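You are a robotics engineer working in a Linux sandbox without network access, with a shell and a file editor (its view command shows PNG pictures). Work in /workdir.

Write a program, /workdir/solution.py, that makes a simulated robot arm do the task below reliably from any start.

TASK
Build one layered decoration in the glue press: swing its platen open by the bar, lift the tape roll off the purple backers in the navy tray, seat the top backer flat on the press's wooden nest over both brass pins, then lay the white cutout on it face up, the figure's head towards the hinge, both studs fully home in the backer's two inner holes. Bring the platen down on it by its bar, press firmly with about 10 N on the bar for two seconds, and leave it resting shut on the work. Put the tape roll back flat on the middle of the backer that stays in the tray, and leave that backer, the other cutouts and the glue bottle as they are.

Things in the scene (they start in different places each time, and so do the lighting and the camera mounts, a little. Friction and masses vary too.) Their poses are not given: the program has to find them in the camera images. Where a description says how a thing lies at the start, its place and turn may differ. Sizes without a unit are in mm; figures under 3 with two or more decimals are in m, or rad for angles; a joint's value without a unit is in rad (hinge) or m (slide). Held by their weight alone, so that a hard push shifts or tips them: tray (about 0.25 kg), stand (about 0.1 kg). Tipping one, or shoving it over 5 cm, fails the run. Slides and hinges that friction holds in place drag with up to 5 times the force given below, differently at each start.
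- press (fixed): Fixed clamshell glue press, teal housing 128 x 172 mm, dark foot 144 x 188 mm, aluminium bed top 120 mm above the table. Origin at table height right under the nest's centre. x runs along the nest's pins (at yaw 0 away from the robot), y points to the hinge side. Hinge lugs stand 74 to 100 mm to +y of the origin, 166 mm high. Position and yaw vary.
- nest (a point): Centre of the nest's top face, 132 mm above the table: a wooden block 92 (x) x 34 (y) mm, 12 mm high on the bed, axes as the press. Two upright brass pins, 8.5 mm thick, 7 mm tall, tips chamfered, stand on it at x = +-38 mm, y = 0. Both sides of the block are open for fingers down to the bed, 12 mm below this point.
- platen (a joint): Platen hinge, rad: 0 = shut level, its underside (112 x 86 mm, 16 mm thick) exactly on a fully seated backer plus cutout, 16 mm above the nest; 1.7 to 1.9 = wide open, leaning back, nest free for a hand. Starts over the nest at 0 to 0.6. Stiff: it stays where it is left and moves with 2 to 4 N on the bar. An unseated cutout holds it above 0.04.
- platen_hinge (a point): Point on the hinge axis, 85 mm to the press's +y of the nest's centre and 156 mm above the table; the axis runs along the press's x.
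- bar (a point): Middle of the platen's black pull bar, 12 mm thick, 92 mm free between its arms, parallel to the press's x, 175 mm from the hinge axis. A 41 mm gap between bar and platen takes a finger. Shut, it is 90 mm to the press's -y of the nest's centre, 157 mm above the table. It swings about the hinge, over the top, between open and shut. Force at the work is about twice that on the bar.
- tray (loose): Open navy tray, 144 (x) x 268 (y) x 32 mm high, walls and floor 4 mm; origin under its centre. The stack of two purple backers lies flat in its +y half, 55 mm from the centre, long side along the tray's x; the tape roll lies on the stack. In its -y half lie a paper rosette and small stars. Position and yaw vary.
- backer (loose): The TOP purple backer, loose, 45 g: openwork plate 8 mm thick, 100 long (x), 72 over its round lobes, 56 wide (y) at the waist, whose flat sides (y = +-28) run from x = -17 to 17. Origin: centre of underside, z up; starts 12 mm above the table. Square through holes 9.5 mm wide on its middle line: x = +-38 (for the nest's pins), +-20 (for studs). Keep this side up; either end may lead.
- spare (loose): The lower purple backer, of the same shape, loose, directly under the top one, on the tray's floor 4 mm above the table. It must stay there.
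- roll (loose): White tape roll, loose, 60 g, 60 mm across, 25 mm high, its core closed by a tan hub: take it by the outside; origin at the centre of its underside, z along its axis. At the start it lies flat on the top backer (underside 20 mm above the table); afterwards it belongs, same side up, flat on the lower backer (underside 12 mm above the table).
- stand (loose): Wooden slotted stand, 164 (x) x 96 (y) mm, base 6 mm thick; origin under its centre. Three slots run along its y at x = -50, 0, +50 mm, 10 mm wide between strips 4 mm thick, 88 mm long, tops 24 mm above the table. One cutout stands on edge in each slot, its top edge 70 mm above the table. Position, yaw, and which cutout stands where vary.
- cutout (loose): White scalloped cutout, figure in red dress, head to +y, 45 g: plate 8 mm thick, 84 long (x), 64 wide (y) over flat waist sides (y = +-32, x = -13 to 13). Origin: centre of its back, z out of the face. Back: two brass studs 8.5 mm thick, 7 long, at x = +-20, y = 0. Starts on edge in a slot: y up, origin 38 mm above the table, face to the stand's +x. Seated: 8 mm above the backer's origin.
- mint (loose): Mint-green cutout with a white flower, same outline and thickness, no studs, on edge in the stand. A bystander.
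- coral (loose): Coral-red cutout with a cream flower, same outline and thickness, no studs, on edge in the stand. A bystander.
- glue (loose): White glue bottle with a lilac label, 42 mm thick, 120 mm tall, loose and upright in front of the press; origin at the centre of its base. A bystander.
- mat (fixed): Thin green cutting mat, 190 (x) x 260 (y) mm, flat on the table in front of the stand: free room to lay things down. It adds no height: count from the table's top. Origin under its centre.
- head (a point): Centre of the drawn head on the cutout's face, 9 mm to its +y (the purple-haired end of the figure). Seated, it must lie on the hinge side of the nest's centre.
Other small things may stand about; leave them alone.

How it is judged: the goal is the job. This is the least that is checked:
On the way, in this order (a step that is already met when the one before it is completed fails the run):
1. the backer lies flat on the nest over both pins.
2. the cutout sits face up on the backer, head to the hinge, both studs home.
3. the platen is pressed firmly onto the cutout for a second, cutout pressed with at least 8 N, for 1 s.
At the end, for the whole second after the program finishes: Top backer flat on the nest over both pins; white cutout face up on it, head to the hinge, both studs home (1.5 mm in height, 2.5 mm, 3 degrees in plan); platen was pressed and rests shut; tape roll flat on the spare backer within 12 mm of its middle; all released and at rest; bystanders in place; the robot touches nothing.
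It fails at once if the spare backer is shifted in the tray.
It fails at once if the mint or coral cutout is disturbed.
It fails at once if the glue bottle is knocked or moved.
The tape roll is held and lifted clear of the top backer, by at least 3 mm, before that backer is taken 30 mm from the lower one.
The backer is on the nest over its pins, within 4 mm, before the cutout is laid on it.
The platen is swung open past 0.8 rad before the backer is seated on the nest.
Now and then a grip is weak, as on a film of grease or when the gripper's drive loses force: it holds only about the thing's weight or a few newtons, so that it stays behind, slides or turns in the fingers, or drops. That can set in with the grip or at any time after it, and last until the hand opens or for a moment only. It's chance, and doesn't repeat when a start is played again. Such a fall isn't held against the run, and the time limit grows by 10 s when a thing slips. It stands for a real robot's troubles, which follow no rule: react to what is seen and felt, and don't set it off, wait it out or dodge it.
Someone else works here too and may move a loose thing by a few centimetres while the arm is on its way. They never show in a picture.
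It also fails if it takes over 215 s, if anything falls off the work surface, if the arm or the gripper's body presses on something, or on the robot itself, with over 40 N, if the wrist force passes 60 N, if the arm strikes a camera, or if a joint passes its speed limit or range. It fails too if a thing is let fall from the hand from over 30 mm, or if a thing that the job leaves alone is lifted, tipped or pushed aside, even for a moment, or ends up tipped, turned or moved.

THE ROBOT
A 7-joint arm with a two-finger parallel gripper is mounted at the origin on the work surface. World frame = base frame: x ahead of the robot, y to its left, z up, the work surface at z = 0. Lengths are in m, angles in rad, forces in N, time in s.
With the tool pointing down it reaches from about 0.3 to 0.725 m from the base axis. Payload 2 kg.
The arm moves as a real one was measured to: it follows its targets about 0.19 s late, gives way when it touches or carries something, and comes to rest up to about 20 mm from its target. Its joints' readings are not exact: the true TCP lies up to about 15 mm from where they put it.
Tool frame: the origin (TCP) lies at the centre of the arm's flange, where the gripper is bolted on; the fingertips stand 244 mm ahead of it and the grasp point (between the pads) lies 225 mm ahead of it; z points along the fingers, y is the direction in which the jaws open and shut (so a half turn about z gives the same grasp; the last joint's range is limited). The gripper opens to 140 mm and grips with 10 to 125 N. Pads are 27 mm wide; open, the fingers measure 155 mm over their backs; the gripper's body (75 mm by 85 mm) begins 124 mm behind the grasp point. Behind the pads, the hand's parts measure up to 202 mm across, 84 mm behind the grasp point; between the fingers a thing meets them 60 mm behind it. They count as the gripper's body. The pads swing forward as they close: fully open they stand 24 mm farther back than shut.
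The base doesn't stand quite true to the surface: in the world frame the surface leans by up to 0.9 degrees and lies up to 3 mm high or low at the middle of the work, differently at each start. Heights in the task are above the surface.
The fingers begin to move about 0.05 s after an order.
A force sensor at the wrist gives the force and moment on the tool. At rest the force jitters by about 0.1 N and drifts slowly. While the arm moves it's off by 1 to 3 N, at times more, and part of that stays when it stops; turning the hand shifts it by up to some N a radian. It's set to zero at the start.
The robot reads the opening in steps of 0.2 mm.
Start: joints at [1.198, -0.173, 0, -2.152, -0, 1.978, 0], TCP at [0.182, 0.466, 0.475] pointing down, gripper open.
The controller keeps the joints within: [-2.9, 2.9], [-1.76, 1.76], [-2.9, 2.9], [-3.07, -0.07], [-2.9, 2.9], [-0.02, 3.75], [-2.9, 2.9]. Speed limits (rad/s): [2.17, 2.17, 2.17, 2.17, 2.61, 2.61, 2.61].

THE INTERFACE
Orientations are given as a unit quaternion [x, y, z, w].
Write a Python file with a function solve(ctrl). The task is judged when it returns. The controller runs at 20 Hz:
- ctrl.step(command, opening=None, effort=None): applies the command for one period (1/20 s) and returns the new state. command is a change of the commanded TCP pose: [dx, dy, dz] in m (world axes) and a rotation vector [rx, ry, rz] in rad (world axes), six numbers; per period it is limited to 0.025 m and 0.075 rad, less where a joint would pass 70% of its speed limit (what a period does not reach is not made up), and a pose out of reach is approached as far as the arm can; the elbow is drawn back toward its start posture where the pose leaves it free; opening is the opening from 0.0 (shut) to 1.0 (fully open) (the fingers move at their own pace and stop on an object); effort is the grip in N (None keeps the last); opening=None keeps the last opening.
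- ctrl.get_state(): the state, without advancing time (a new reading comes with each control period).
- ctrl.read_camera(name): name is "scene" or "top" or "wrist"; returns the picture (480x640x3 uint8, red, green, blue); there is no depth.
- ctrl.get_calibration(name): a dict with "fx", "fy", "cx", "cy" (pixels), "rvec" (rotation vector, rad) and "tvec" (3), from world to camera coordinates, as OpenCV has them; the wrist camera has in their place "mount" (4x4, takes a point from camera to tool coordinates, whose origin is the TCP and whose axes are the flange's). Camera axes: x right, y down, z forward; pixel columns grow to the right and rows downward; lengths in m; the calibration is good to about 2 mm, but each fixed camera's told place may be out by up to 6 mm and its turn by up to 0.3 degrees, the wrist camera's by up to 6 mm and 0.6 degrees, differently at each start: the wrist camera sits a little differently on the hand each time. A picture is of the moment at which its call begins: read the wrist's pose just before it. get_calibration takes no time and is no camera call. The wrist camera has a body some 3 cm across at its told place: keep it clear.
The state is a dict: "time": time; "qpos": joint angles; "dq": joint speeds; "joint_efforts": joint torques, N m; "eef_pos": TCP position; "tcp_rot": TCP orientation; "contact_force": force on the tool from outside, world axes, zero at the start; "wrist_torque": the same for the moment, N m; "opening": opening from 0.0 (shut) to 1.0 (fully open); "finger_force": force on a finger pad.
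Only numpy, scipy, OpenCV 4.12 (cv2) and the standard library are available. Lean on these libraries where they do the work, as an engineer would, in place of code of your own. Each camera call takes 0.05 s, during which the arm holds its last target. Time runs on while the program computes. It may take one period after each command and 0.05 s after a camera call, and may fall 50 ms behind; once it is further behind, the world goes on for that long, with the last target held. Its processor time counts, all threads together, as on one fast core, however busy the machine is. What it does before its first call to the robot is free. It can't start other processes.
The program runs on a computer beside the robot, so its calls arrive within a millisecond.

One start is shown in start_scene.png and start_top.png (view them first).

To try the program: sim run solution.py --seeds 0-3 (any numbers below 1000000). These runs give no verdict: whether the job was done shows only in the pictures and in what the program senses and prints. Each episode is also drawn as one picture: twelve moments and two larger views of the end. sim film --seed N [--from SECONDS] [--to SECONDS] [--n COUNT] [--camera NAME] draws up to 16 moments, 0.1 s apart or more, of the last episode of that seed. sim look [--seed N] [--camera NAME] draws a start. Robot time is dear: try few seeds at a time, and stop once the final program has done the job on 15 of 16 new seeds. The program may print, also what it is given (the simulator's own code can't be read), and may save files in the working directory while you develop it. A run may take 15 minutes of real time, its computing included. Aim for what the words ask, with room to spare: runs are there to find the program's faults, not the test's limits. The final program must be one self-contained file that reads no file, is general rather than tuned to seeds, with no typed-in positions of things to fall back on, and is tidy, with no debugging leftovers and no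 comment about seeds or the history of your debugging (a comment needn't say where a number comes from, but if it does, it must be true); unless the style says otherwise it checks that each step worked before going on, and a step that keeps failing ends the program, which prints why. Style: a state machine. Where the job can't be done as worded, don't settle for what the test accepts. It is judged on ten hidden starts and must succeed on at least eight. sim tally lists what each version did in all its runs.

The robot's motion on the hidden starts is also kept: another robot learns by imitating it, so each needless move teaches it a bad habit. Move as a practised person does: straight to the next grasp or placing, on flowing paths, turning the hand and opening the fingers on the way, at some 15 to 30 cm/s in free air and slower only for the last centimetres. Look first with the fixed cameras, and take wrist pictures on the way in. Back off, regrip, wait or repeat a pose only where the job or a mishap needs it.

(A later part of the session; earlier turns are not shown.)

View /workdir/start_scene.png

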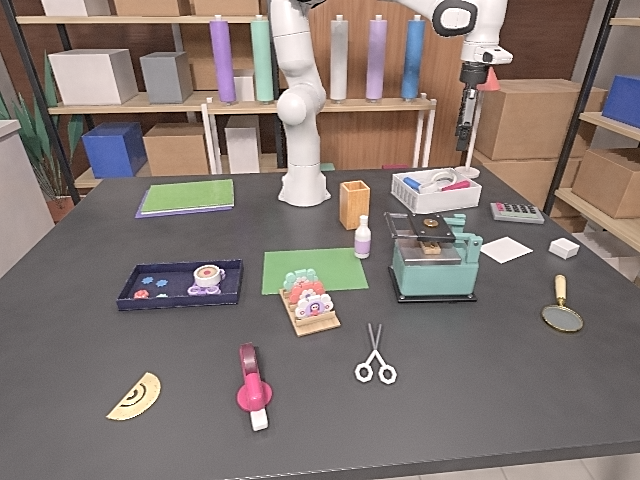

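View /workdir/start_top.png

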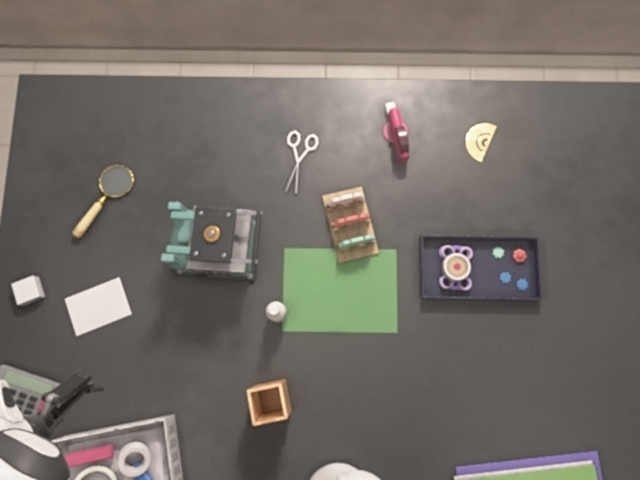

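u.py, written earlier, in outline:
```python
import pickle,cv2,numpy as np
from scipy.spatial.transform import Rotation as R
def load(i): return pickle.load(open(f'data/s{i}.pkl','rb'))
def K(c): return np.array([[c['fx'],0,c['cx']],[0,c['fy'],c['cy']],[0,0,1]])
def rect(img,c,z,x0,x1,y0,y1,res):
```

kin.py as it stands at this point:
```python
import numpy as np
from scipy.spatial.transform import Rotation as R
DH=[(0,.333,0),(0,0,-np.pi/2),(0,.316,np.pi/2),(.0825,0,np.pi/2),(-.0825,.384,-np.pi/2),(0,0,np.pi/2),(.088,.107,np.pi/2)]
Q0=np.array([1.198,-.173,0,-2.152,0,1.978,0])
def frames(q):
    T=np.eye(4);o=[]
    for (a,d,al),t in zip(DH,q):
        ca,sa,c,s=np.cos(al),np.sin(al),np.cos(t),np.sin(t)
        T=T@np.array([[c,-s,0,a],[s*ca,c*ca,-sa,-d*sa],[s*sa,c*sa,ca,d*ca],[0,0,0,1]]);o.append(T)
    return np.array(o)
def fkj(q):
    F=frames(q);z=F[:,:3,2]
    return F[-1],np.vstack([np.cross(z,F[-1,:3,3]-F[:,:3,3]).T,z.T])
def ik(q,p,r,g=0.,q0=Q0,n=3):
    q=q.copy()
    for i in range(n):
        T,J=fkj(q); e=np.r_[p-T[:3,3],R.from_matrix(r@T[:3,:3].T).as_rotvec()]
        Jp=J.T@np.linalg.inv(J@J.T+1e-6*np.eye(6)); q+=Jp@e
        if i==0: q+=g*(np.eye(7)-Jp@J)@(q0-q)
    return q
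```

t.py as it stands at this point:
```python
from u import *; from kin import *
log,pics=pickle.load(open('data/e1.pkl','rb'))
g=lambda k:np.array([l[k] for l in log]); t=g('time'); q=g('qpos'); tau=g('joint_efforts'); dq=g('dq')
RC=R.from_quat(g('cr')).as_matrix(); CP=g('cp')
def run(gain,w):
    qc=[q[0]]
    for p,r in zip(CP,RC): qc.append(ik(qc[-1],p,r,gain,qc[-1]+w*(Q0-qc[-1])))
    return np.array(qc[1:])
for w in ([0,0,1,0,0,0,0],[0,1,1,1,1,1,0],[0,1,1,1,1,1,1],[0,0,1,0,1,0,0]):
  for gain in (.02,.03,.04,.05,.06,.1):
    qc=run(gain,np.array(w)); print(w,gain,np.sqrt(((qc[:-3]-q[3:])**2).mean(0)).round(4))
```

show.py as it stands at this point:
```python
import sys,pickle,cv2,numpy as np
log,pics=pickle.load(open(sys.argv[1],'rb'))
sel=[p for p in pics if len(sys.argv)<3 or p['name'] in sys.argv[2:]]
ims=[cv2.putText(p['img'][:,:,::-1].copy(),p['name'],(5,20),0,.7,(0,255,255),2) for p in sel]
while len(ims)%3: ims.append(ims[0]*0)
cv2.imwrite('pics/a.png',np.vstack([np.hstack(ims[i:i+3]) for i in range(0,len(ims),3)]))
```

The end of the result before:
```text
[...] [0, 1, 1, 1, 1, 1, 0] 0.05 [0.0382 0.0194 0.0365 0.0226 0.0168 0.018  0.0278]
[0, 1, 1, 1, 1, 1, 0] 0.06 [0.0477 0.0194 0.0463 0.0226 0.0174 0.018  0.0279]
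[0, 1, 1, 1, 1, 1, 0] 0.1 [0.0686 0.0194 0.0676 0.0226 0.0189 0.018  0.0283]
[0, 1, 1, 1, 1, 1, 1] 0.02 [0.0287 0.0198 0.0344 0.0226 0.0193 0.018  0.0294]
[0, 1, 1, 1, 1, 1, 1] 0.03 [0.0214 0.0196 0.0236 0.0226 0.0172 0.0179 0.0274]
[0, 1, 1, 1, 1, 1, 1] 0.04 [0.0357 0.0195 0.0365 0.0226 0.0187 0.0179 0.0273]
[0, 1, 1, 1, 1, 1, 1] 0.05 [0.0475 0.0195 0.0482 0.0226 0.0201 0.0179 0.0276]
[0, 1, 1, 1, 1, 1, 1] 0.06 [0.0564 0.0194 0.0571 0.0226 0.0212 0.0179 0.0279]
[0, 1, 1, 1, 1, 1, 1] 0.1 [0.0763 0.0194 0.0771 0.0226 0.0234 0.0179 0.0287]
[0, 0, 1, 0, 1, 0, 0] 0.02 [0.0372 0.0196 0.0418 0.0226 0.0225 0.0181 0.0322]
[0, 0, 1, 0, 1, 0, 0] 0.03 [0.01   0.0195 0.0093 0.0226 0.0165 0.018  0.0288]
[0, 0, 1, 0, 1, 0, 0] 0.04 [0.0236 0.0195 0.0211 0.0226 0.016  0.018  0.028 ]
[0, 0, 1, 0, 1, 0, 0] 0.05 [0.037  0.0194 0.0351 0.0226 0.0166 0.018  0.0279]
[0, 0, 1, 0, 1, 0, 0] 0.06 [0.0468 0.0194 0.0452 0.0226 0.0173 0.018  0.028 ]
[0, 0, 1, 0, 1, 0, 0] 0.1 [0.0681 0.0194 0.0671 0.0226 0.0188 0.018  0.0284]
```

```bash
cd /workdir; cat > idn.py <<'E'
from u import *; from kin import *
import sys
np.set_printoptions(suppress=True,linewidth=200,precision=3)
log,pics=pickle.load(open('data/e1.pkl','rb'))
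g=lambda k:np.array([l[k] for l in log]); t=g('time'); q=g('qpos'); tau=g('joint_efforts'); dq=g('dq')
RC=R.from_quat(g('cr')).as_matrix(); CP=g('cp')
def run(gain,w):
    qc=[q[0]]
    for p,r in zip(CP,RC): qc.append(ik(qc[-1],p,r,gain,qc[-1]+w*(Q0-qc[-1])))
    return np.array(qc[1:])
def greg(q):
    F=frames(q);z=F[:,:3,2];o=F[:,:3,3];cols=[]
    for k in range(7):
        m=np.arange(7)<=k
        cols.append(np.cross(z,o[k]-o)[:,2]*m)
        for a in range(3): cols.append(np.cross(z,F[k,:3,a])[:,2]*m)
    return np.array(cols).T*9.81
G=np.array([greg(x) for x in q]); Js=np.array([fkj(x)[1] for x in q])
def fit(qc):
    e=qc-q; e1=np.vstack([qc[:1]*0,qc[:-1]-qc[1:]]); 
    def blk(e):
        x=np.einsum('nij,nj->ni',Js,e)
        return [e[:,:,None]*np.eye(7),np.einsum('nji,nj->ni',Js[:,:3],x[:,:3])[...,None],np.einsum('nji,nj->ni',Js[:,3:],x[:,3:])[...,None]]
    A=np.concatenate(blk(e)+blk(-dq)+blk(e1)+[G,np.tile(np.eye(7),(len(q),1,1))],2)
    x=np.linalg.lstsq(A.reshape(-1,A.shape[2]),tau.ravel(),rcond=1e-6)[0]
    return x,tau-A@x,tau-A[:,:,27:]@x[27:]
best=None
for w in ([0,0,1,0,0,0,0],[0,1,1,1,1,1,0],[0,0,1,0,1,0,0]):
  for gain in (.028,.029,.03,.031,.032,.033):
    x,r,net=fit(run(gain,np.array(w))); print(w,gain,r.std(0))
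    if best is None or r.std()<best[0]: best=(r.std(),x,net)
_,x,net=best
print(x[:27].reshape(3,9))
for j in range(7):
    for s in (1,-1):
        m=(s*dq[:,j]>.012)&(abs(dq[:,j])<.1); print(j,s,m.sum(),np.percentile(net[m,j],[15,50,85]) if m.any() else '')
plot([('net%d'%i,t,np.c_[net[:,i],np.clip(dq[:,i]*20,-1,1)]) for i in range(7)],H=200)
E
python3 idn.py
```

View /workdir/pics/p.png

```text
[0, 0, 1, 0, 0, 0, 0] 0.028 [0.39  0.237 0.29  0.143 0.159 0.046 0.066]
[0, 0, 1, 0, 0, 0, 0] 0.029 [0.382 0.225 0.255 0.137 0.15  0.044 0.067]
[0, 0, 1, 0, 0, 0, 0] 0.03 [0.37  0.203 0.217 0.124 0.134 0.041 0.064]
[0, 0, 1, 0, 0, 0, 0] 0.031 [0.35  0.172 0.179 0.106 0.113 0.036 0.057]
[0, 0, 1, 0, 0, 0, 0] 0.032 [0.317 0.139 0.144 0.086 0.089 0.033 0.047]
[0, 0, 1, 0, 0, 0, 0] 0.033 [0.273 0.108 0.117 0.069 0.067 0.03  0.037]
[0, 1, 1, 1, 1, 1, 0] 0.028 [0.337 0.226 0.29  0.158 0.092 0.047 0.065]
[0, 1, 1, 1, 1, 1, 0] 0.029 [0.296 0.206 0.254 0.147 0.071 0.043 0.067]
[0, 1, 1, 1, 1, 1, 0] 0.03 [0.248 0.181 0.219 0.131 0.056 0.04  0.063]
[0, 1, 1, 1, 1, 1, 0] 0.031 [0.199 0.154 0.185 0.113 0.048 0.037 0.055]
[0, 1, 1, 1, 1, 1, 0] 0.032 [0.157 0.129 0.152 0.096 0.044 0.034 0.045]
[0, 1, 1, 1, 1, 1, 0] 0.033 [0.125 0.106 0.12  0.08  0.04  0.032 0.035]
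[0, 0, 1, 0, 1, 0, 0] 0.028 [0.366 0.233 0.28  0.156 0.129 0.046 0.06 ]
[0, 0, 1, 0, 1, 0, 0] 0.029 [0.341 0.215 0.24  0.146 0.108 0.043 0.06 ]
[0, 0, 1, 0, 1, 0, 0] 0.03 [0.306 0.188 0.198 0.13  0.084 0.039 0.058]
[0, 0, 1, 0, 1, 0, 0] 0.031 [0.262 0.156 0.158 0.109 0.063 0.036 0.052]
[0, 0, 1, 0, 1, 0, 0] 0.032 [0.213 0.125 0.124 0.089 0.047 0.033 0.045]
[0, 0, 1, 0, 1, 0, 0] 0.033 [0.167 0.099 0.095 0.072 0.036 0.031 0.037]
[[ 45.147  26.484  52.042  21.624  32.166  26.24    9.512 414.894  15.61 ]
 [  4.369   5.285   5.441   4.977   3.565   2.405   1.264  43.703   1.854]
 [ 13.294  34.743   0.932  20.317  60.102  42.363   4.969 657.14   32.927]]
0 1 84 [0.705 0.739 0.759]
0 -1 153 [-1.376 -1.29  -1.189]
1 1 82 [-0.63   0.084  0.325]
1 -1 42 [-3.07  -2.    -1.785]
2 1 163 [0.878 0.993 1.095]
2 -1 138 [-0.528 -0.473  0.08 ]
3 1 42 [1.532 1.662 2.325]
3 -1 57 [-0.517 -0.183  0.085]
4 1 17 [0.697 0.714 0.75 ]
4 -1 0 
5 1 68 [0.566 0.589 0.655]
5 -1 22 [-1.016 -0.951 -0.91 ]
6 1 42 [0.551 0.575 0.597]
6 -1 9 [-0.549 -0.495 -0.471]
```

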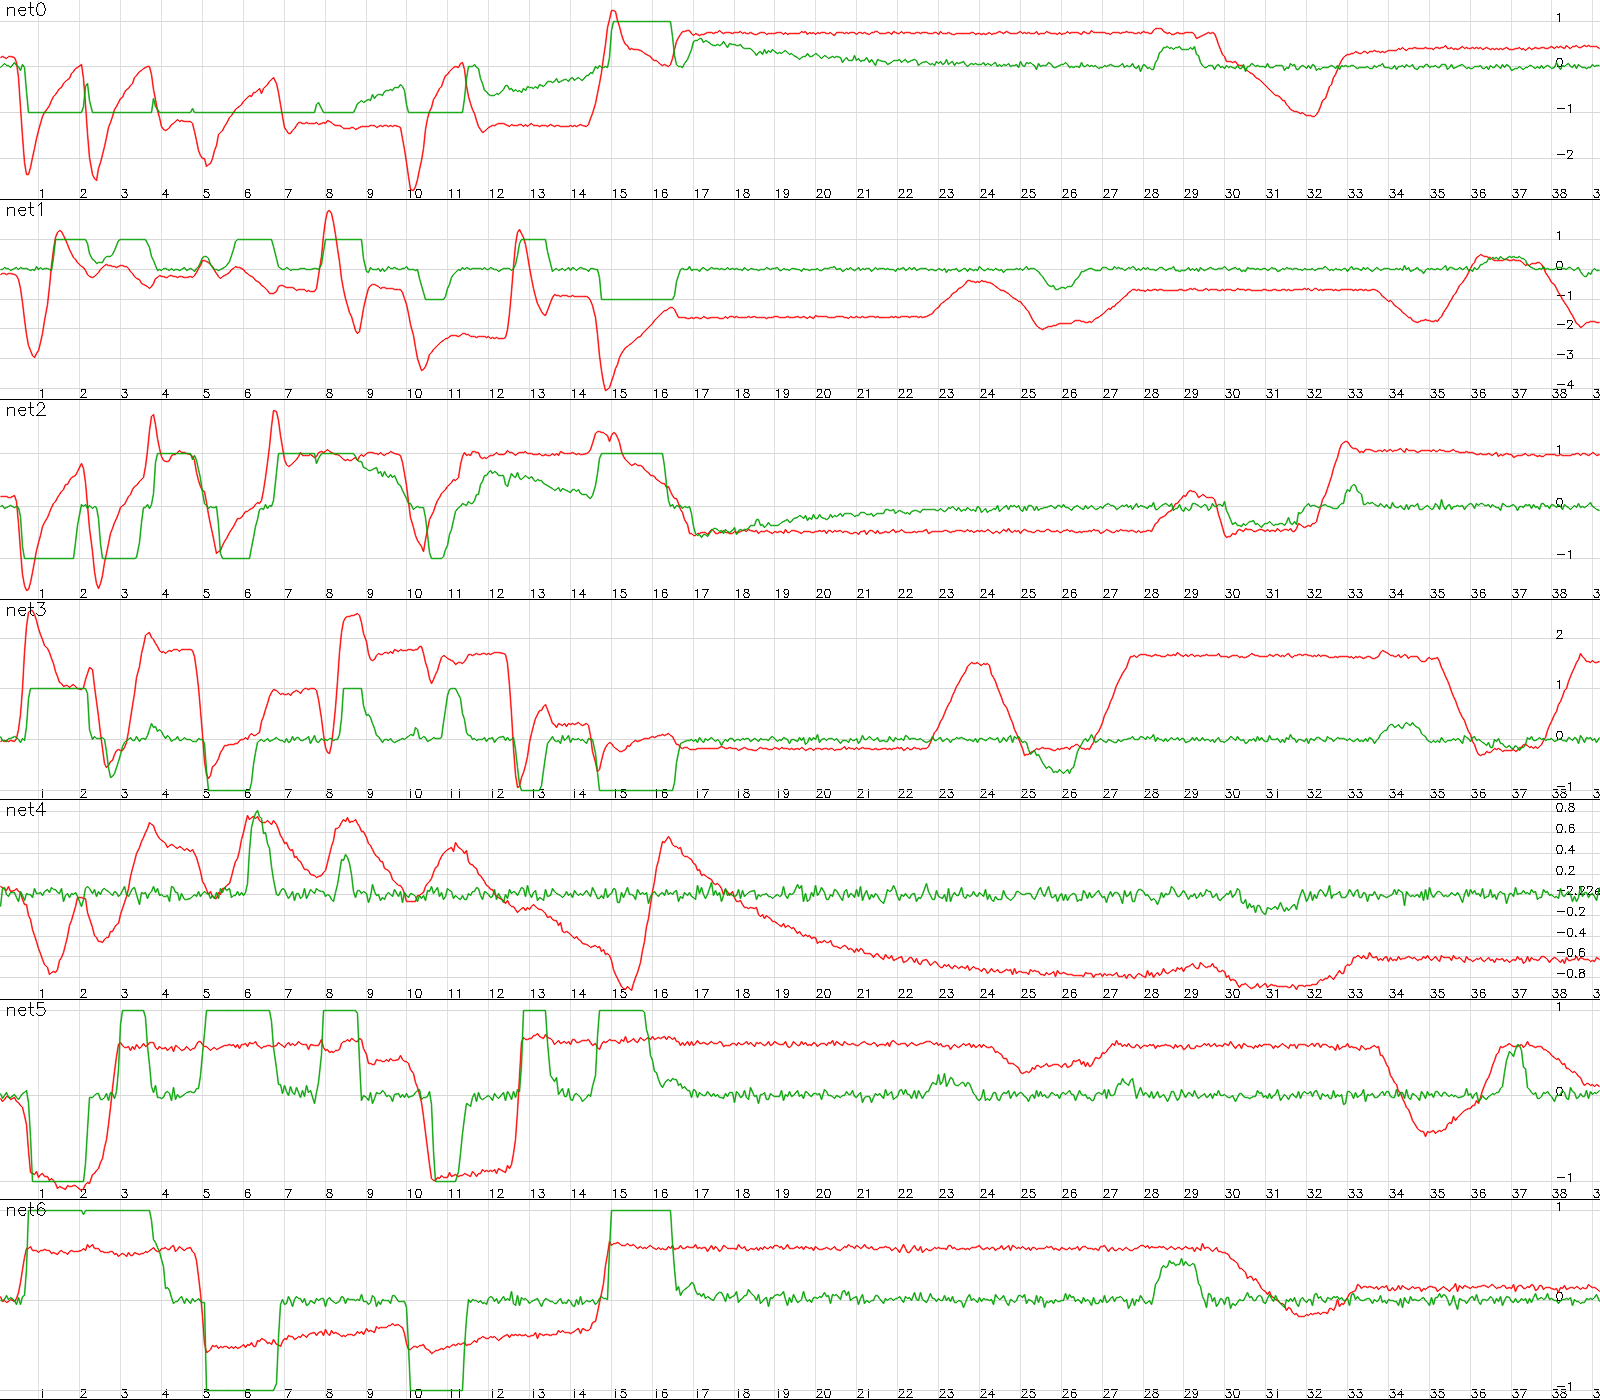

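```bash
cd /workdir; sed -i 's/for gain in (.028.*/for gain in (.034,.035,.036,.038,.04,.042):/' idn.py; python3 idn.py
```

```text
[0, 0, 1, 0, 0, 0, 0] 0.034 [0.226 0.085 0.102 0.057 0.051 0.029 0.03 ]
[0, 0, 1, 0, 0, 0, 0] 0.035 [0.184 0.071 0.098 0.053 0.04  0.029 0.024]
[0, 0, 1, 0, 0, 0, 0] 0.036 [0.151 0.065 0.102 0.053 0.035 0.029 0.021]
[0, 0, 1, 0, 0, 0, 0] 0.038 [0.118 0.065 0.122 0.06  0.033 0.031 0.022]
[0, 0, 1, 0, 0, 0, 0] 0.04 [0.118 0.071 0.146 0.067 0.035 0.032 0.025]
[0, 0, 1, 0, 0, 0, 0] 0.042 [0.13  0.077 0.168 0.073 0.039 0.034 0.028]
[0, 1, 1, 1, 1, 1, 0] 0.034 [0.104 0.087 0.092 0.067 0.036 0.031 0.029]
[0, 1, 1, 1, 1, 1, 0] 0.035 [0.092 0.073 0.072 0.058 0.032 0.03  0.026]
[0, 1, 1, 1, 1, 1, 0] 0.036 [0.087 0.065 0.066 0.053 0.029 0.029 0.026]
[0, 1, 1, 1, 1, 1, 0] 0.038 [0.092 0.062 0.087 0.055 0.026 0.03  0.027]
[0, 1, 1, 1, 1, 1, 0] 0.04 [0.106 0.067 0.118 0.061 0.028 0.031 0.029]
[0, 1, 1, 1, 1, 1, 0] 0.042 [0.121 0.072 0.146 0.068 0.032 0.033 0.032]
[0, 0, 1, 0, 1, 0, 0] 0.034 [0.129 0.078 0.074 0.06  0.029 0.03  0.03 ]
[0, 0, 1, 0, 1, 0, 0] 0.035 [0.101 0.065 0.065 0.054 0.024 0.03  0.025]
[0, 0, 1, 0, 1, 0, 0] 0.036 [0.083 0.058 0.068 0.052 0.022 0.029 0.022]
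[0, 0, 1, 0, 1, 0, 0] 0.038 [0.078 0.059 0.095 0.056 0.023 0.03  0.023]
[0, 0, 1, 0, 1, 0, 0] 0.04 [0.094 0.066 0.125 0.063 0.027 0.031 0.025]
[0, 0, 1, 0, 1, 0, 0] 0.042 [0.113 0.072 0.152 0.07  0.032 0.033 0.028]
[[ 42.908  28.682  47.337  25.002  34.704  24.738   9.96  395.734  14.978]
 [  4.851   6.094   6.047   5.632   2.004   2.281   1.145  39.905   1.982]
 [ 83.517  42.631  74.907  36.914  55.623  33.351  11.78  523.779  24.018]]
0 1 84 [0.729 0.763 0.783]
0 -1 153 [-1.352 -1.266 -1.165]
1 1 82 [-0.544  0.13   0.363]
1 -1 42 [-3.007 -1.972 -1.778]
2 1 163 [0.825 0.918 1.053]
2 -1 138 [-0.54  -0.501  0.029]
3 1 42 [1.539 1.635 2.287]
3 -1 57 [-0.542 -0.239  0.041]
4 1 17 [0.677 0.711 0.764]
4 -1 0 
5 1 68 [0.546 0.567 0.608]
5 -1 22 [-0.944 -0.9   -0.878]
6 1 42 [0.565 0.588 0.61 ]
6 -1 9 [-0.535 -0.481 -0.455]
```

```bash
cd /workdir; cat > armsim.py <<'E'
from kin import *
KQ=np.array([40,30,50,25,35,25,10.]);DQ=np.array([4,6,5,5,3,2,1.]);KX=np.array([400]*3+[15]*3);DX=np.array([37]*3+[2]*3)
MASS=[4.97,.65,3.23,3.59,1.23,1.67,1.8]
COM=np.array([[0,0,-.05],[0,-.03,0],[.028,.039,-.067],[-.053,.104,.027],[-.012,.041,-.038],[.06,-.014,-.01],[0,0,.035]])
def inertia(q,arm):
    F=frames(q);z=F[:,:3,2];o=F[:,:3,3];M=np.diag(arm).copy()
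    for k in range(7):
        m=(np.arange(7)<=k)[:,None]; c=o[k]+F[k,:3,:3]@COM[k]
        Jv=np.cross(z,c-o)*m; Jw=z*m; M+=MASS[k]*(Jv@Jv.T+.004*Jw@Jw.T)
    return M
class Sim:
    def __init__(s,f=(1.0,1.05,.72,.92,.8,.74,.53),b=(-.25,-.9,.2,.7,-.1,-.17,.05),arm=.1,delay=15):
        s.q=Q0.copy();s.v=np.zeros(7);s.qc=Q0.copy();T=fkj(Q0)[0];s.p=T[:3,3];s.r=T[:3,:3];s.t=0;s.buf=[Q0.copy()]*delay;s.f=np.array(f);s.b=np.array(b);s.arm=np.ones(7)*arm;s.fr=np.zeros(7)
    def get_state(s):
        T=fkj(s.q)[0]; return dict(time=s.t,qpos=s.q.copy(),dq=s.v.copy(),eef_pos=T[:3,3],tcp_rot=R.from_matrix(T[:3,:3]).as_quat(),contact_force=np.zeros(3),wrist_torque=np.zeros(3),opening=1.,finger_force=0.)
    def step(s,c,opening=None,effort=None):
        c=np.array(c); s.p=s.p+c[:3]; s.r=R.from_rotvec(c[3:]).as_matrix()@s.r
        old=s.qc; s.qc=ik(s.qc,s.p,s.r,.036,s.qc+np.array([0,0,1,0,1,0,0])*(Q0-s.qc))
        J=fkj(s.q)[1];K=np.diag(KQ)+J.T*KX@J;D=np.diag(DQ)+J.T*DX@J;h=.005;A=np.linalg.inv(inertia(s.q,s.arm)+h*D)
        for i in range(10):
            s.buf.append(old+(s.qc-old)*(i+1)/10);qc=s.buf.pop(0)
            v=s.v+h*A@(K@(qc-s.q)-D@s.v-s.b+s.fr)
            for it in range(6):
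                for j in range(7):
                    n=min(max(s.fr[j]-v[j]/(h*A[j,j]),-s.f[j]),s.f[j]); v+=h*A[:,j]*(n-s.fr[j]); s.fr[j]=n
            s.v=v;s.q=s.q+h*v
        s.t+=.05; return s.get_state()
if __name__=='__main__':
    import pickle
    log,_=pickle.load(open('data/e1.pkl','rb'))
    for arm in (.1,.3):
     for d in (4,7,10,13):
      for bs in (1,0):
        S=Sim(arm=arm,delay=d);S.b*=bs;p=S.p;r=R.from_matrix(S.r);E=[]
        for l in log[:400]:
            while l['time']-S.t>.075: S.step(np.zeros(6))
            rr=R.from_quat(l['cr']);st=S.step(np.r_[l['cp']-p,(rr*r.inv()).as_rotvec()]);p,r=l['cp'],rr;E.append(st['eef_pos']-l['eef_pos'])
        print(arm,d,bs,(1000*np.sqrt(np.mean(np.square(E),0))).round(2))
E
python3 armsim.py
```

```text
0.1 4 1 [3.78 4.69 2.85]
0.1 4 0 [3.56 4.87 4.49]
0.1 7 1 [2.92 3.52 2.21]
0.1 7 0 [2.74 3.69 4.19]
0.1 10 1 [2.09 2.34 1.6 ]
0.1 10 0 [1.95 2.52 3.99]
0.1 13 1 [1.31 1.18 1.08]
0.1 13 0 [1.29 1.37 3.89]
0.3 4 1 [3.76 4.67 2.83]
0.3 4 0 [3.55 4.85 4.49]
0.3 7 1 [2.92 3.5  2.2 ]
0.3 7 0 [2.74 3.68 4.19]
0.3 10 1 [2.11 2.33 1.62]
0.3 10 0 [1.99 2.52 4.  ]
0.3 13 1 [1.39 1.18 1.14]
0.3 13 0 [1.39 1.38 3.91]
```

```bash
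cd /workdir; mkdir -p src; cat > src/10_arm.py <<'E'
# ---------------------------------------------------------------- geometry

def turn(vector):
    """Rotation matrix of a rotation vector."""
    return cv2.Rodrigues(np.asarray(vector, float))[0]


def turn_vector(matrix):
    return Rotation.from_matrix(matrix).as_rotvec()


def pose(position=(0, 0, 0), rotation=np.eye(3)):
    out = np.eye(4)
    out[:3, :3], out[:3, 3] = rotation, position
    return out


def flat_pose(x, y, z, yaw):
    return pose((x, y, z), turn((0, 0, yaw)))


def apply(frame, points):
    return np.asarray(points, float) @ frame[:3, :3].T + frame[:3, 3]


def yaw_of(frame):
    return math.atan2(frame[1, 0], frame[0, 0])


def wrap(angle):
    return (angle + math.pi) % (2 * math.pi) - math.pi


def ease(u):
    """Smooth rise from 0 to 1, at rest at both ends."""
    u = min(max(u, 0.0), 1.0)
    return u - math.sin(2 * math.pi * u) / (2 * math.pi) * 0.4 + 0.6 * (u * u * (3 - 2 * u) - u)


UP = np.array([0.0, 0.0, 1.0])
DOWN = turn((math.pi, 0, 0))        # hand pointing down, camera on the robot's side


# ---------------------------------------------------------------- the arm

PERIOD = 0.05
REACH = 0.240                       # flange to the hand's reference point, near the fingertips
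STROKE = 0.140
LINKS = [(0, .333, 0), (0, 0, -1), (0, .316, 1), (.0825, 0, 1),
         (-.0825, .384, -1), (0, 0, 1), (.088, .107, 1)]      # a, d, twist in quarter turns
SPEED_LIMITS = np.array([2.17] * 4 + [2.61] * 3)

# The arm's springs, dampers and friction, as identified from its response.
JOINT_SPRING = np.array([40, 30, 50, 25, 35, 25, 10.0])
TOOL_SPRING = np.array([400] * 3 + [15.0] * 3)
JOINT_DAMPER = np.array([4, 6, 5, 5, 3, 2, 1.0])
TOOL_DAMPER = np.array([37] * 3 + [2.0] * 3)
FRICTION = np.array([1.0, 1.05, 0.72, 0.92, 0.8, 0.74, 0.53])
LINK_MASSES = np.array([0, 0, 3.5, 3.0, 2.0, 1.5, 2.0])
ELBOW_PULL = np.array([0, 0, 0.72, 0, 0.72, 0, 0])
DELAY = 0.08


def arm_model(q):
    """The flange's Jacobian and a rough mass matrix."""
    frame, frames = np.eye(4), []
    for (a, d, twist), angle in zip(LINKS, q):
        ca, sa, c, s = 1 - abs(twist), twist, math.cos(angle), math.sin(angle)
        frame = frame @ np.array([[c, -s, 0, a], [s * ca, c * ca, -sa, -d * sa],
                                  [s * sa, c * sa, ca, d * ca], [0, 0, 0, 1]])
        frames.append(frame)
    axes, origins = np.array(frames)[:, :3, 2], np.array(frames)[:, :3, 3]
    levers = np.cross(axes, origins[:, None] - origins) * np.tri(7)[:, :, None]
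    mass = np.einsum("k,kia,kja->ij", LINK_MASSES, levers, levers) + 0.1 * np.eye(7)
    return np.vstack([levers[-1].T, axes.T]), mass


def twist_between(start, end):
    return np.r_[end[:3, 3] - start[:3, 3], turn_vector(end[:3, :3] @ start[:3, :3].T)]


def moved(frame, twist):
    return pose(frame[:3, 3] + twist[:3], turn(twist[3:]) @ frame[:3, :3])


class Arm:
    """Follows a path made of overlapping smooth strokes, making up for lag and joint friction.

    Poses are those of the hand: the tool frame, moved REACH along the fingers.
    """

    def __init__(self, ctrl):
        self.ctrl = ctrl
        self.opening, self.effort = STROKE, 20.0
        self.read()
        self.command = self.flange.copy()
        self.base, self.goal, self.strokes = self.hand.copy(), self.hand.copy(), []
        self.slip = np.zeros(7)             # share of each joint's friction now being pushed against
        self.trim = np.zeros(7)             # integral torque
        self.yielding = False               # in contact: do not fight position errors
        self.force_zero = np.zeros(3)
        self.recent_forces = deque([self.raw_force], maxlen=5)

    def read(self):
        self.state = state = self.ctrl.get_state()
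        self.time = state["time"]
        self.flange = pose(state["eef_pos"], Rotation.from_quat(state["tcp_rot"]).as_matrix())
        self.hand = self.flange @ pose((0, 0, REACH))
        self.gap = state["opening"] * STROKE
        self.raw_force = np.asarray(state["contact_force"])

    @property
    def force(self):
        return self.raw_force - self.force_zero

    def zero_force(self):
        self.force_zero = np.mean(self.recent_forces, axis=0)

    def stroke(self, target, duration, start=None, curve=None):
        """Add a stroke from the present goal to target. Returns the time at which it ends."""
        start = self.time if start is None else max(start, self.time)
        twist = twist_between(self.goal, target)
        self.strokes.append((start, duration, curve or (lambda u: twist * u)))
        self.goal = target.copy()
        return start + duration

    def shift(self, offset, duration, start=None):
        return self.stroke(pose(offset) @ self.goal, duration, start)

    def restart(self, frame):
        """Drop all strokes and hold this pose."""
        self.base, self.goal, self.strokes = frame.copy(), frame.copy(), []

    def reference(self, time):
        frame = self.base
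        for start, duration, curve in self.strokes:
            frame = moved(frame, curve(ease((time - start) / duration)))
        return frame

    @property
    def end_time(self):
        """When the arm will have finished its strokes."""
        return max((start + duration + DELAY for start, duration, _ in self.strokes), default=0.0)

    def error(self):
        return twist_between(self.hand, self.reference(self.time - DELAY))

    def tick(self):
        """Run one control period."""
        self.read()
        while self.strokes and sum(self.strokes[0][:2]) < self.time - 0.5:
            self.base = moved(self.base, self.strokes.pop(0)[2](1.0))
        due, before, now, after = (self.reference(self.time + dt) @ pose((0, 0, -REACH))
                                   for dt in (-DELAY, -PERIOD, PERIOD, 3 * PERIOD))
        q = np.asarray(self.state["qpos"])
        jacobian, mass = arm_model(q)
        inverse = jacobian.T @ np.linalg.inv(jacobian @ jacobian.T + 1e-3 * np.eye(6))
        spring = np.diag(JOINT_SPRING) + jacobian.T * TOOL_SPRING @ jacobian
        damper = np.diag(JOINT_DAMPER) + jacobian.T * TOOL_DAMPER @ jacobian
        first, second = (inverse @ twist_between(a, b) / (2 * PERIOD) for a, b in ((before, now), (now, after)))
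        speed, acceleration = (first + second) / 2, (second - first) / (2 * PERIOD)
        drift = (inverse @ jacobian - np.eye(7)) @ (ELBOW_PULL * q)
        error = inverse @ twist_between(self.flange, due)
        if self.yielding:
            error[:] = 0
        self.slip = np.clip(self.slip + (speed + drift + LAM * error) * PERIOD / DEL, -1, 1)
        self.trim = np.clip(self.trim + KI * PERIOD * spring @ np.clip(error, -EC, EC), -2.5, 2.5)
        torque = damper @ speed + mass @ acceleration + FS * FRICTION * self.slip + self.trim
        wanted = moved(now, jacobian @ (np.linalg.solve(spring, torque) + KP * error))
        step = twist_between(self.command, wanted)
        step /= max(1.0, np.linalg.norm(step[:3]) / 0.024, np.linalg.norm(step[3:]) / 0.072,
                    np.max(np.abs(inverse @ step) / (0.62 * PERIOD * SPEED_LIMITS)))
        self.command = moved(self.command, step)
        self.ctrl.step(step, self.opening / STROKE, self.effort)
        self.read()
        self.recent_forces.append(self.raw_force)


E
cat > src/00_head.py <<'E'
"""Builds a layered decoration in the glue press."""
import math
from collections import deque

import cv2
import numpy as np
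from scipy.spatial.transform import Rotation


E
cat > tune.py <<'E'
import os; os.environ['OMP_NUM_THREADS']='1';os.environ['OPENBLAS_NUM_THREADS']='1'
from armsim import *
import sys,multiprocessing as mp
src=open('src/00_head.py').read()+open('src/10_arm.py').read()
def trial(par,seed,log=None):
    g={};exec(src,g);g.update(par);rng=np.random.default_rng(seed)
    S=Sim(delay=16);S.f*=rng.uniform(.85,1.2,7);S.b*=rng.uniform(.3,1.3,7);a=g['Arm'](S);E=[];pose=g['pose']
    def run(T):
        while a.time<T:
            a.tick()
            if log is not None: log.append(np.r_[a.time,a.error()*1000])
    for P in ([.55,.24,.14],[.58,-.22,.02],[.44,0,.01],[.55,.27,.14]):
        tg=pose(np.array(P)+rng.uniform(-.03,.03,3),g['turn']((0,0,rng.uniform(-.3,.3)))@g['DOWN'])
        a.shift([0,0,.08],.8); t=a.stroke(pose([0,0,.06])@tg,2,a.time+.3); t=a.shift([0,0,-.045],.9,t-.5); run(t-.3)
        t=a.shift(np.r_[rng.normal(0,.001,2),0],.4); t=a.shift([0,0,-.015],1.0); run(t-.6)
        while a.time<t+.5: run(a.time+.01); e=a.error(); E.append(np.r_[e[:3]*1000,e[3:]*38])
    return np.array(E)
def score(par):
    E=np.vstack([trial(par,s) for s in range(4)]); return np.sqrt((E**2).mean(0)),abs(E).max(0)
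if __name__=='__main__':
    np.set_printoptions(precision=2,suppress=True,linewidth=200)
    base=eval(sys.argv[1]); var=eval(sys.argv[2])
    ps=[base]+[dict(base,**{k:v}) for k in var for v in var[k]]
    for p,s in zip(ps,mp.Pool(4).map(score,ps)): print(p,*s,np.linalg.norm(s[0]).round(2))
E
time python3 tune.py "dict(LAM=3,DEL=.002,KI=2,EC=.005,FS=.9,KP=.3)" "dict(LAM=[0,1.5,6],DEL=[.0007,.005],KI=[1,3.5],EC=[.002,.02],FS=[0,.7,1.05],KP=[0,.7],DELAY=[.06,.1])"
```

```text
{'LAM': 3, 'DEL': 0.002, 'KI': 2, 'EC': 0.005, 'FS': 0.9, 'KP': 0.3} [0.39 0.38 0.41 0.05 0.03 0.06] [1.69 1.59 1.05 0.16 0.09 0.26] 0.69
{'LAM': 0, 'DEL': 0.002, 'KI': 2, 'EC': 0.005, 'FS': 0.9, 'KP': 0.3} [0.41 0.38 0.4  0.05 0.03 0.07] [1.82 1.19 1.08 0.16 0.09 0.27] 0.7
{'LAM': 1.5, 'DEL': 0.002, 'KI': 2, 'EC': 0.005, 'FS': 0.9, 'KP': 0.3} [0.4  0.38 0.4  0.05 0.03 0.07] [1.81 1.22 1.06 0.15 0.08 0.27] 0.69
{'LAM': 6, 'DEL': 0.002, 'KI': 2, 'EC': 0.005, 'FS': 0.9, 'KP': 0.3} [0.36 0.39 0.68 0.05 0.03 0.07] [1.3  1.59 1.88 0.16 0.1  0.26] 0.87
{'LAM': 3, 'DEL': 0.0007, 'KI': 2, 'EC': 0.005, 'FS': 0.9, 'KP': 0.3} [0.4  0.39 0.37 0.06 0.03 0.06] [1.67 1.47 1.03 0.16 0.1  0.27] 0.68
{'LAM': 3, 'DEL': 0.005, 'KI': 2, 'EC': 0.005, 'FS': 0.9, 'KP': 0.3} [0.39 0.39 0.46 0.05 0.03 0.07] [1.54 1.29 1.31 0.16 0.09 0.24] 0.73
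{'LAM': 3, 'DEL': 0.002, 'KI': 1, 'EC': 0.005, 'FS': 0.9, 'KP': 0.3} [0.39 0.42 0.46 0.05 0.03 0.07] [1.23 1.65 1.06 0.18 0.11 0.23] 0.74
{'LAM': 3, 'DEL': 0.002, 'KI': 3.5, 'EC': 0.005, 'FS': 0.9, 'KP': 0.3} [0.27 0.37 0.51 0.04 0.03 0.06] [1.61 1.54 1.3  0.15 0.09 0.28] 0.69
{'LAM': 3, 'DEL': 0.002, 'KI': 2, 'EC': 0.002, 'FS': 0.9, 'KP': 0.3} [0.5  0.4  0.46 0.05 0.03 0.07] [1.44 1.63 1.23 0.17 0.1  0.24] 0.8
{'LAM': 3, 'DEL': 0.002, 'KI': 2, 'EC': 0.02, 'FS': 0.9, 'KP': 0.3} [0.29 0.37 0.43 0.05 0.02 0.06] [1.07 1.53 1.29 0.15 0.07 0.26] 0.64
{'LAM': 3, 'DEL': 0.002, 'KI': 2, 'EC': 0.005, 'FS': 0, 'KP': 0.3} [2.4  1.33 3.16 0.18 0.2  0.39] [6.62 4.18 5.77 0.43 0.44 0.94] 4.22
{'LAM': 3, 'DEL': 0.002, 'KI': 2, 'EC': 0.005, 'FS': 0.7, 'KP': 0.3} [0.81 0.72 0.8  0.11 0.07 0.11] [2.88 1.76 2.61 0.28 0.24 0.42] 1.36
{'LAM': 3, 'DEL': 0.002, 'KI': 2, 'EC': 0.005, 'FS': 1.05, 'KP': 0.3} [0.22 0.35 0.4  0.04 0.01 0.05] [0.83 1.82 0.99 0.16 0.07 0.19] 0.58
{'LAM': 3, 'DEL': 0.002, 'KI': 2, 'EC': 0.005, 'FS': 0.9, 'KP': 0} [0.69 0.48 0.53 0.06 0.05 0.08] [2.24 1.67 1.64 0.18 0.14 0.3 ] 1.0
{'LAM': 3, 'DEL': 0.002, 'KI': 2, 'EC': 0.005, 'FS': 0.9, 'KP': 0.7} [0.31 0.39 0.63 0.04 0.02 0.05] [1.07 1.48 1.33 0.15 0.11 0.24] 0.81
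{'LAM': 3, 'DEL': 0.002, 'KI': 2, 'EC': 0.005, 'FS': 0.9, 'KP': 0.3, 'DELAY': 0.06} [0.77 0.46 0.89 0.05 0.05 0.07] [2.38 1.61 3.14 0.17 0.17 0.24] 1.27
{'LAM': 3, 'DEL': 0.002, 'KI': 2, 'EC': 0.005, 'FS': 0.9, 'KP': 0.3, 'DELAY': 0.1} [0.42 0.65 0.4  0.05 0.02 0.06] [1.98 2.06 1.26 0.13 0.07 0.18] 0.87

real	1m12.464s
user	4m3.285s
sys	0m0.939s
```

```bash
cd /workdir; python3 - <<'E'
s=open('src/10_arm.py').read()
s=s.replace('LAM * error) * PERIOD / DEL','2.0 * error) * PERIOD / 0.001').replace('KI * PERIOD * spring @ np.clip(error, -EC, EC)','2.0 * PERIOD * spring @ np.clip(error, -0.01, 0.01)').replace('FS * FR','0.95 * FR').replace('KP * error','0.35 * error').replace('DELAY = 0.08','DELAY = 0.085')
open('src/10_arm.py','w').write(s)
E
cat >> u.py <<'E'
def T4(p,r):
    T=np.eye(4);T[:3,:3]=r;T[:3,3]=p;return T
def flange(st): return T4(st['eef_pos'],R.from_quat(st['tcp_rot']).as_matrix())
def pj(Tc,cal,P):
    p=(np.array(P,float)-Tc[:3,3])@Tc[:3,:3]; return p[...,:2]/p[...,2:]*cal['fx']+[cal['cx'],cal['cy']]
def bp(Tc,cal,uv,z):
    d=Tc[:3,:3]@[(uv[0]-cal['cx'])/cal['fx'],(uv[1]-cal['cy'])/cal['fy'],1]; return Tc[:3,3]+d*(z-Tc[2,3])/d[2]
def zoom(img,x,y,w,h,s,lines=(),pts=()):
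    o=cv2.resize(np.ascontiguousarray(img[y:y+h,x:x+w,::-1]),None,fx=s,fy=s,interpolation=cv2.INTER_CUBIC)
    f=lambda l:(((np.array(l)-[x,y]+.5)*s-.5)*16).astype('i4')
    for l in lines: cv2.polylines(o,[f(l)],False,(0,0,255),1,16,4)
    for c,p in zip([(0,0,255),(0,255,0),(255,255,0)],pts):
        for q in f(p): cv2.circle(o,tuple(int(v) for v in q),20,c,-1,16,4)
    return o
E
cat > t.py <<'E'
from u import *
from scipy.optimize import least_squares
log,pics=pickle.load(open('data/e1.pkl','rb'));P={p['name']:p for p in pics}
out=[]
for n in ['mat1','mat0.6','mat0.4','mat0.1']:
    p=P[n];g=p['st']['opening']*.14;zt=.244-.1*(.9988-np.sqrt(1-(-.049+g/.2)**2));L=[]
    for s in(1,-1):
        y=s*g/2;o=y+s*.0075
        L.append(pj(p['cal']['mount'],p['cal'],[[-.0135,o,zt-.06],[-.0135,o,zt],[-.0135,y,zt],[.0135,y,zt],[.0135,y,zt-.06]]))
    out.append(zoom(p['img'],130,250,340,80,5,L))
cv2.imwrite('pics/a.png',np.vstack(out))
W=lambda n:flange(P[n]['st'])@P[n]['cal']['mount'];cal=p['cal']
print('roll',bp(W('tray2'),cal,(190+405/5-.5,175+485/5-.5),.045))
print('hole',bp(W('tray2'),cal,(190+450/5-.5,175+180/5-.5),.02))
for uv in[(1226,684),(1410,670),(1228,712),(1412,700)]: print('cut',bp(W('stand2'),cal,(200+(uv[0]-900)/5-.5,150+uv[1]/5-.5),.07))
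for z in (.22,.23,.24,.25): print('bar',[bp(W('press'),cal,(230+uv[0]/5-.5,160+(uv[1]-825)/5-.5),z).round(4) for uv in[(88,1022),(78,1400)]])
print('bed',[bp(W('press'),cal,(230+uv[0]/5-.5,160+(uv[1]-825)/5-.5),.12).round(4) for uv in[(221,925),(777,958),(207,1300)]])
print('lug',[bp(W('press'),cal,(230+uv[0]/5-.5,160+(uv[1]-825)/5-.5),.166).round(4) for uv in[(892,1003),(1017,1010),(1010,1085),(887,1078)]])
E
python3 t.py
```

View /workdir/pics/a.png

```text
roll [ 0.6023063  -0.24553183  0.045     ]
hole [ 0.5605125  -0.24024496  0.02      ]
cut [ 0.65474215 -0.0820756   0.07      ]
cut [ 0.65271035 -0.05438002  0.07      ]
cut [ 0.65916191 -0.08195836  0.07      ]
cut [ 0.65742709 -0.05418151  0.07      ]
bar [array([0.4858, 0.1486, 0.22  ]), array([0.5526, 0.1304, 0.22  ])]
bar [array([0.4853, 0.1509, 0.23  ]), array([0.55  , 0.1333, 0.23  ])]
bar [array([0.4848, 0.1533, 0.24  ]), array([0.5474, 0.1363, 0.24  ])]
bar [array([0.4843, 0.1556, 0.25  ]), array([0.5449, 0.1392, 0.25  ])]
bed [array([0.475, 0.16 , 0.12 ]), array([0.5069, 0.2827, 0.12  ]), array([0.5601, 0.1372, 0.12  ])]
lug [array([0.5164, 0.2977, 0.166 ]), array([0.5228, 0.3224, 0.166 ]), array([0.5377, 0.3189, 0.166 ]), array([0.5314, 0.2944, 0.166 ])]
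```

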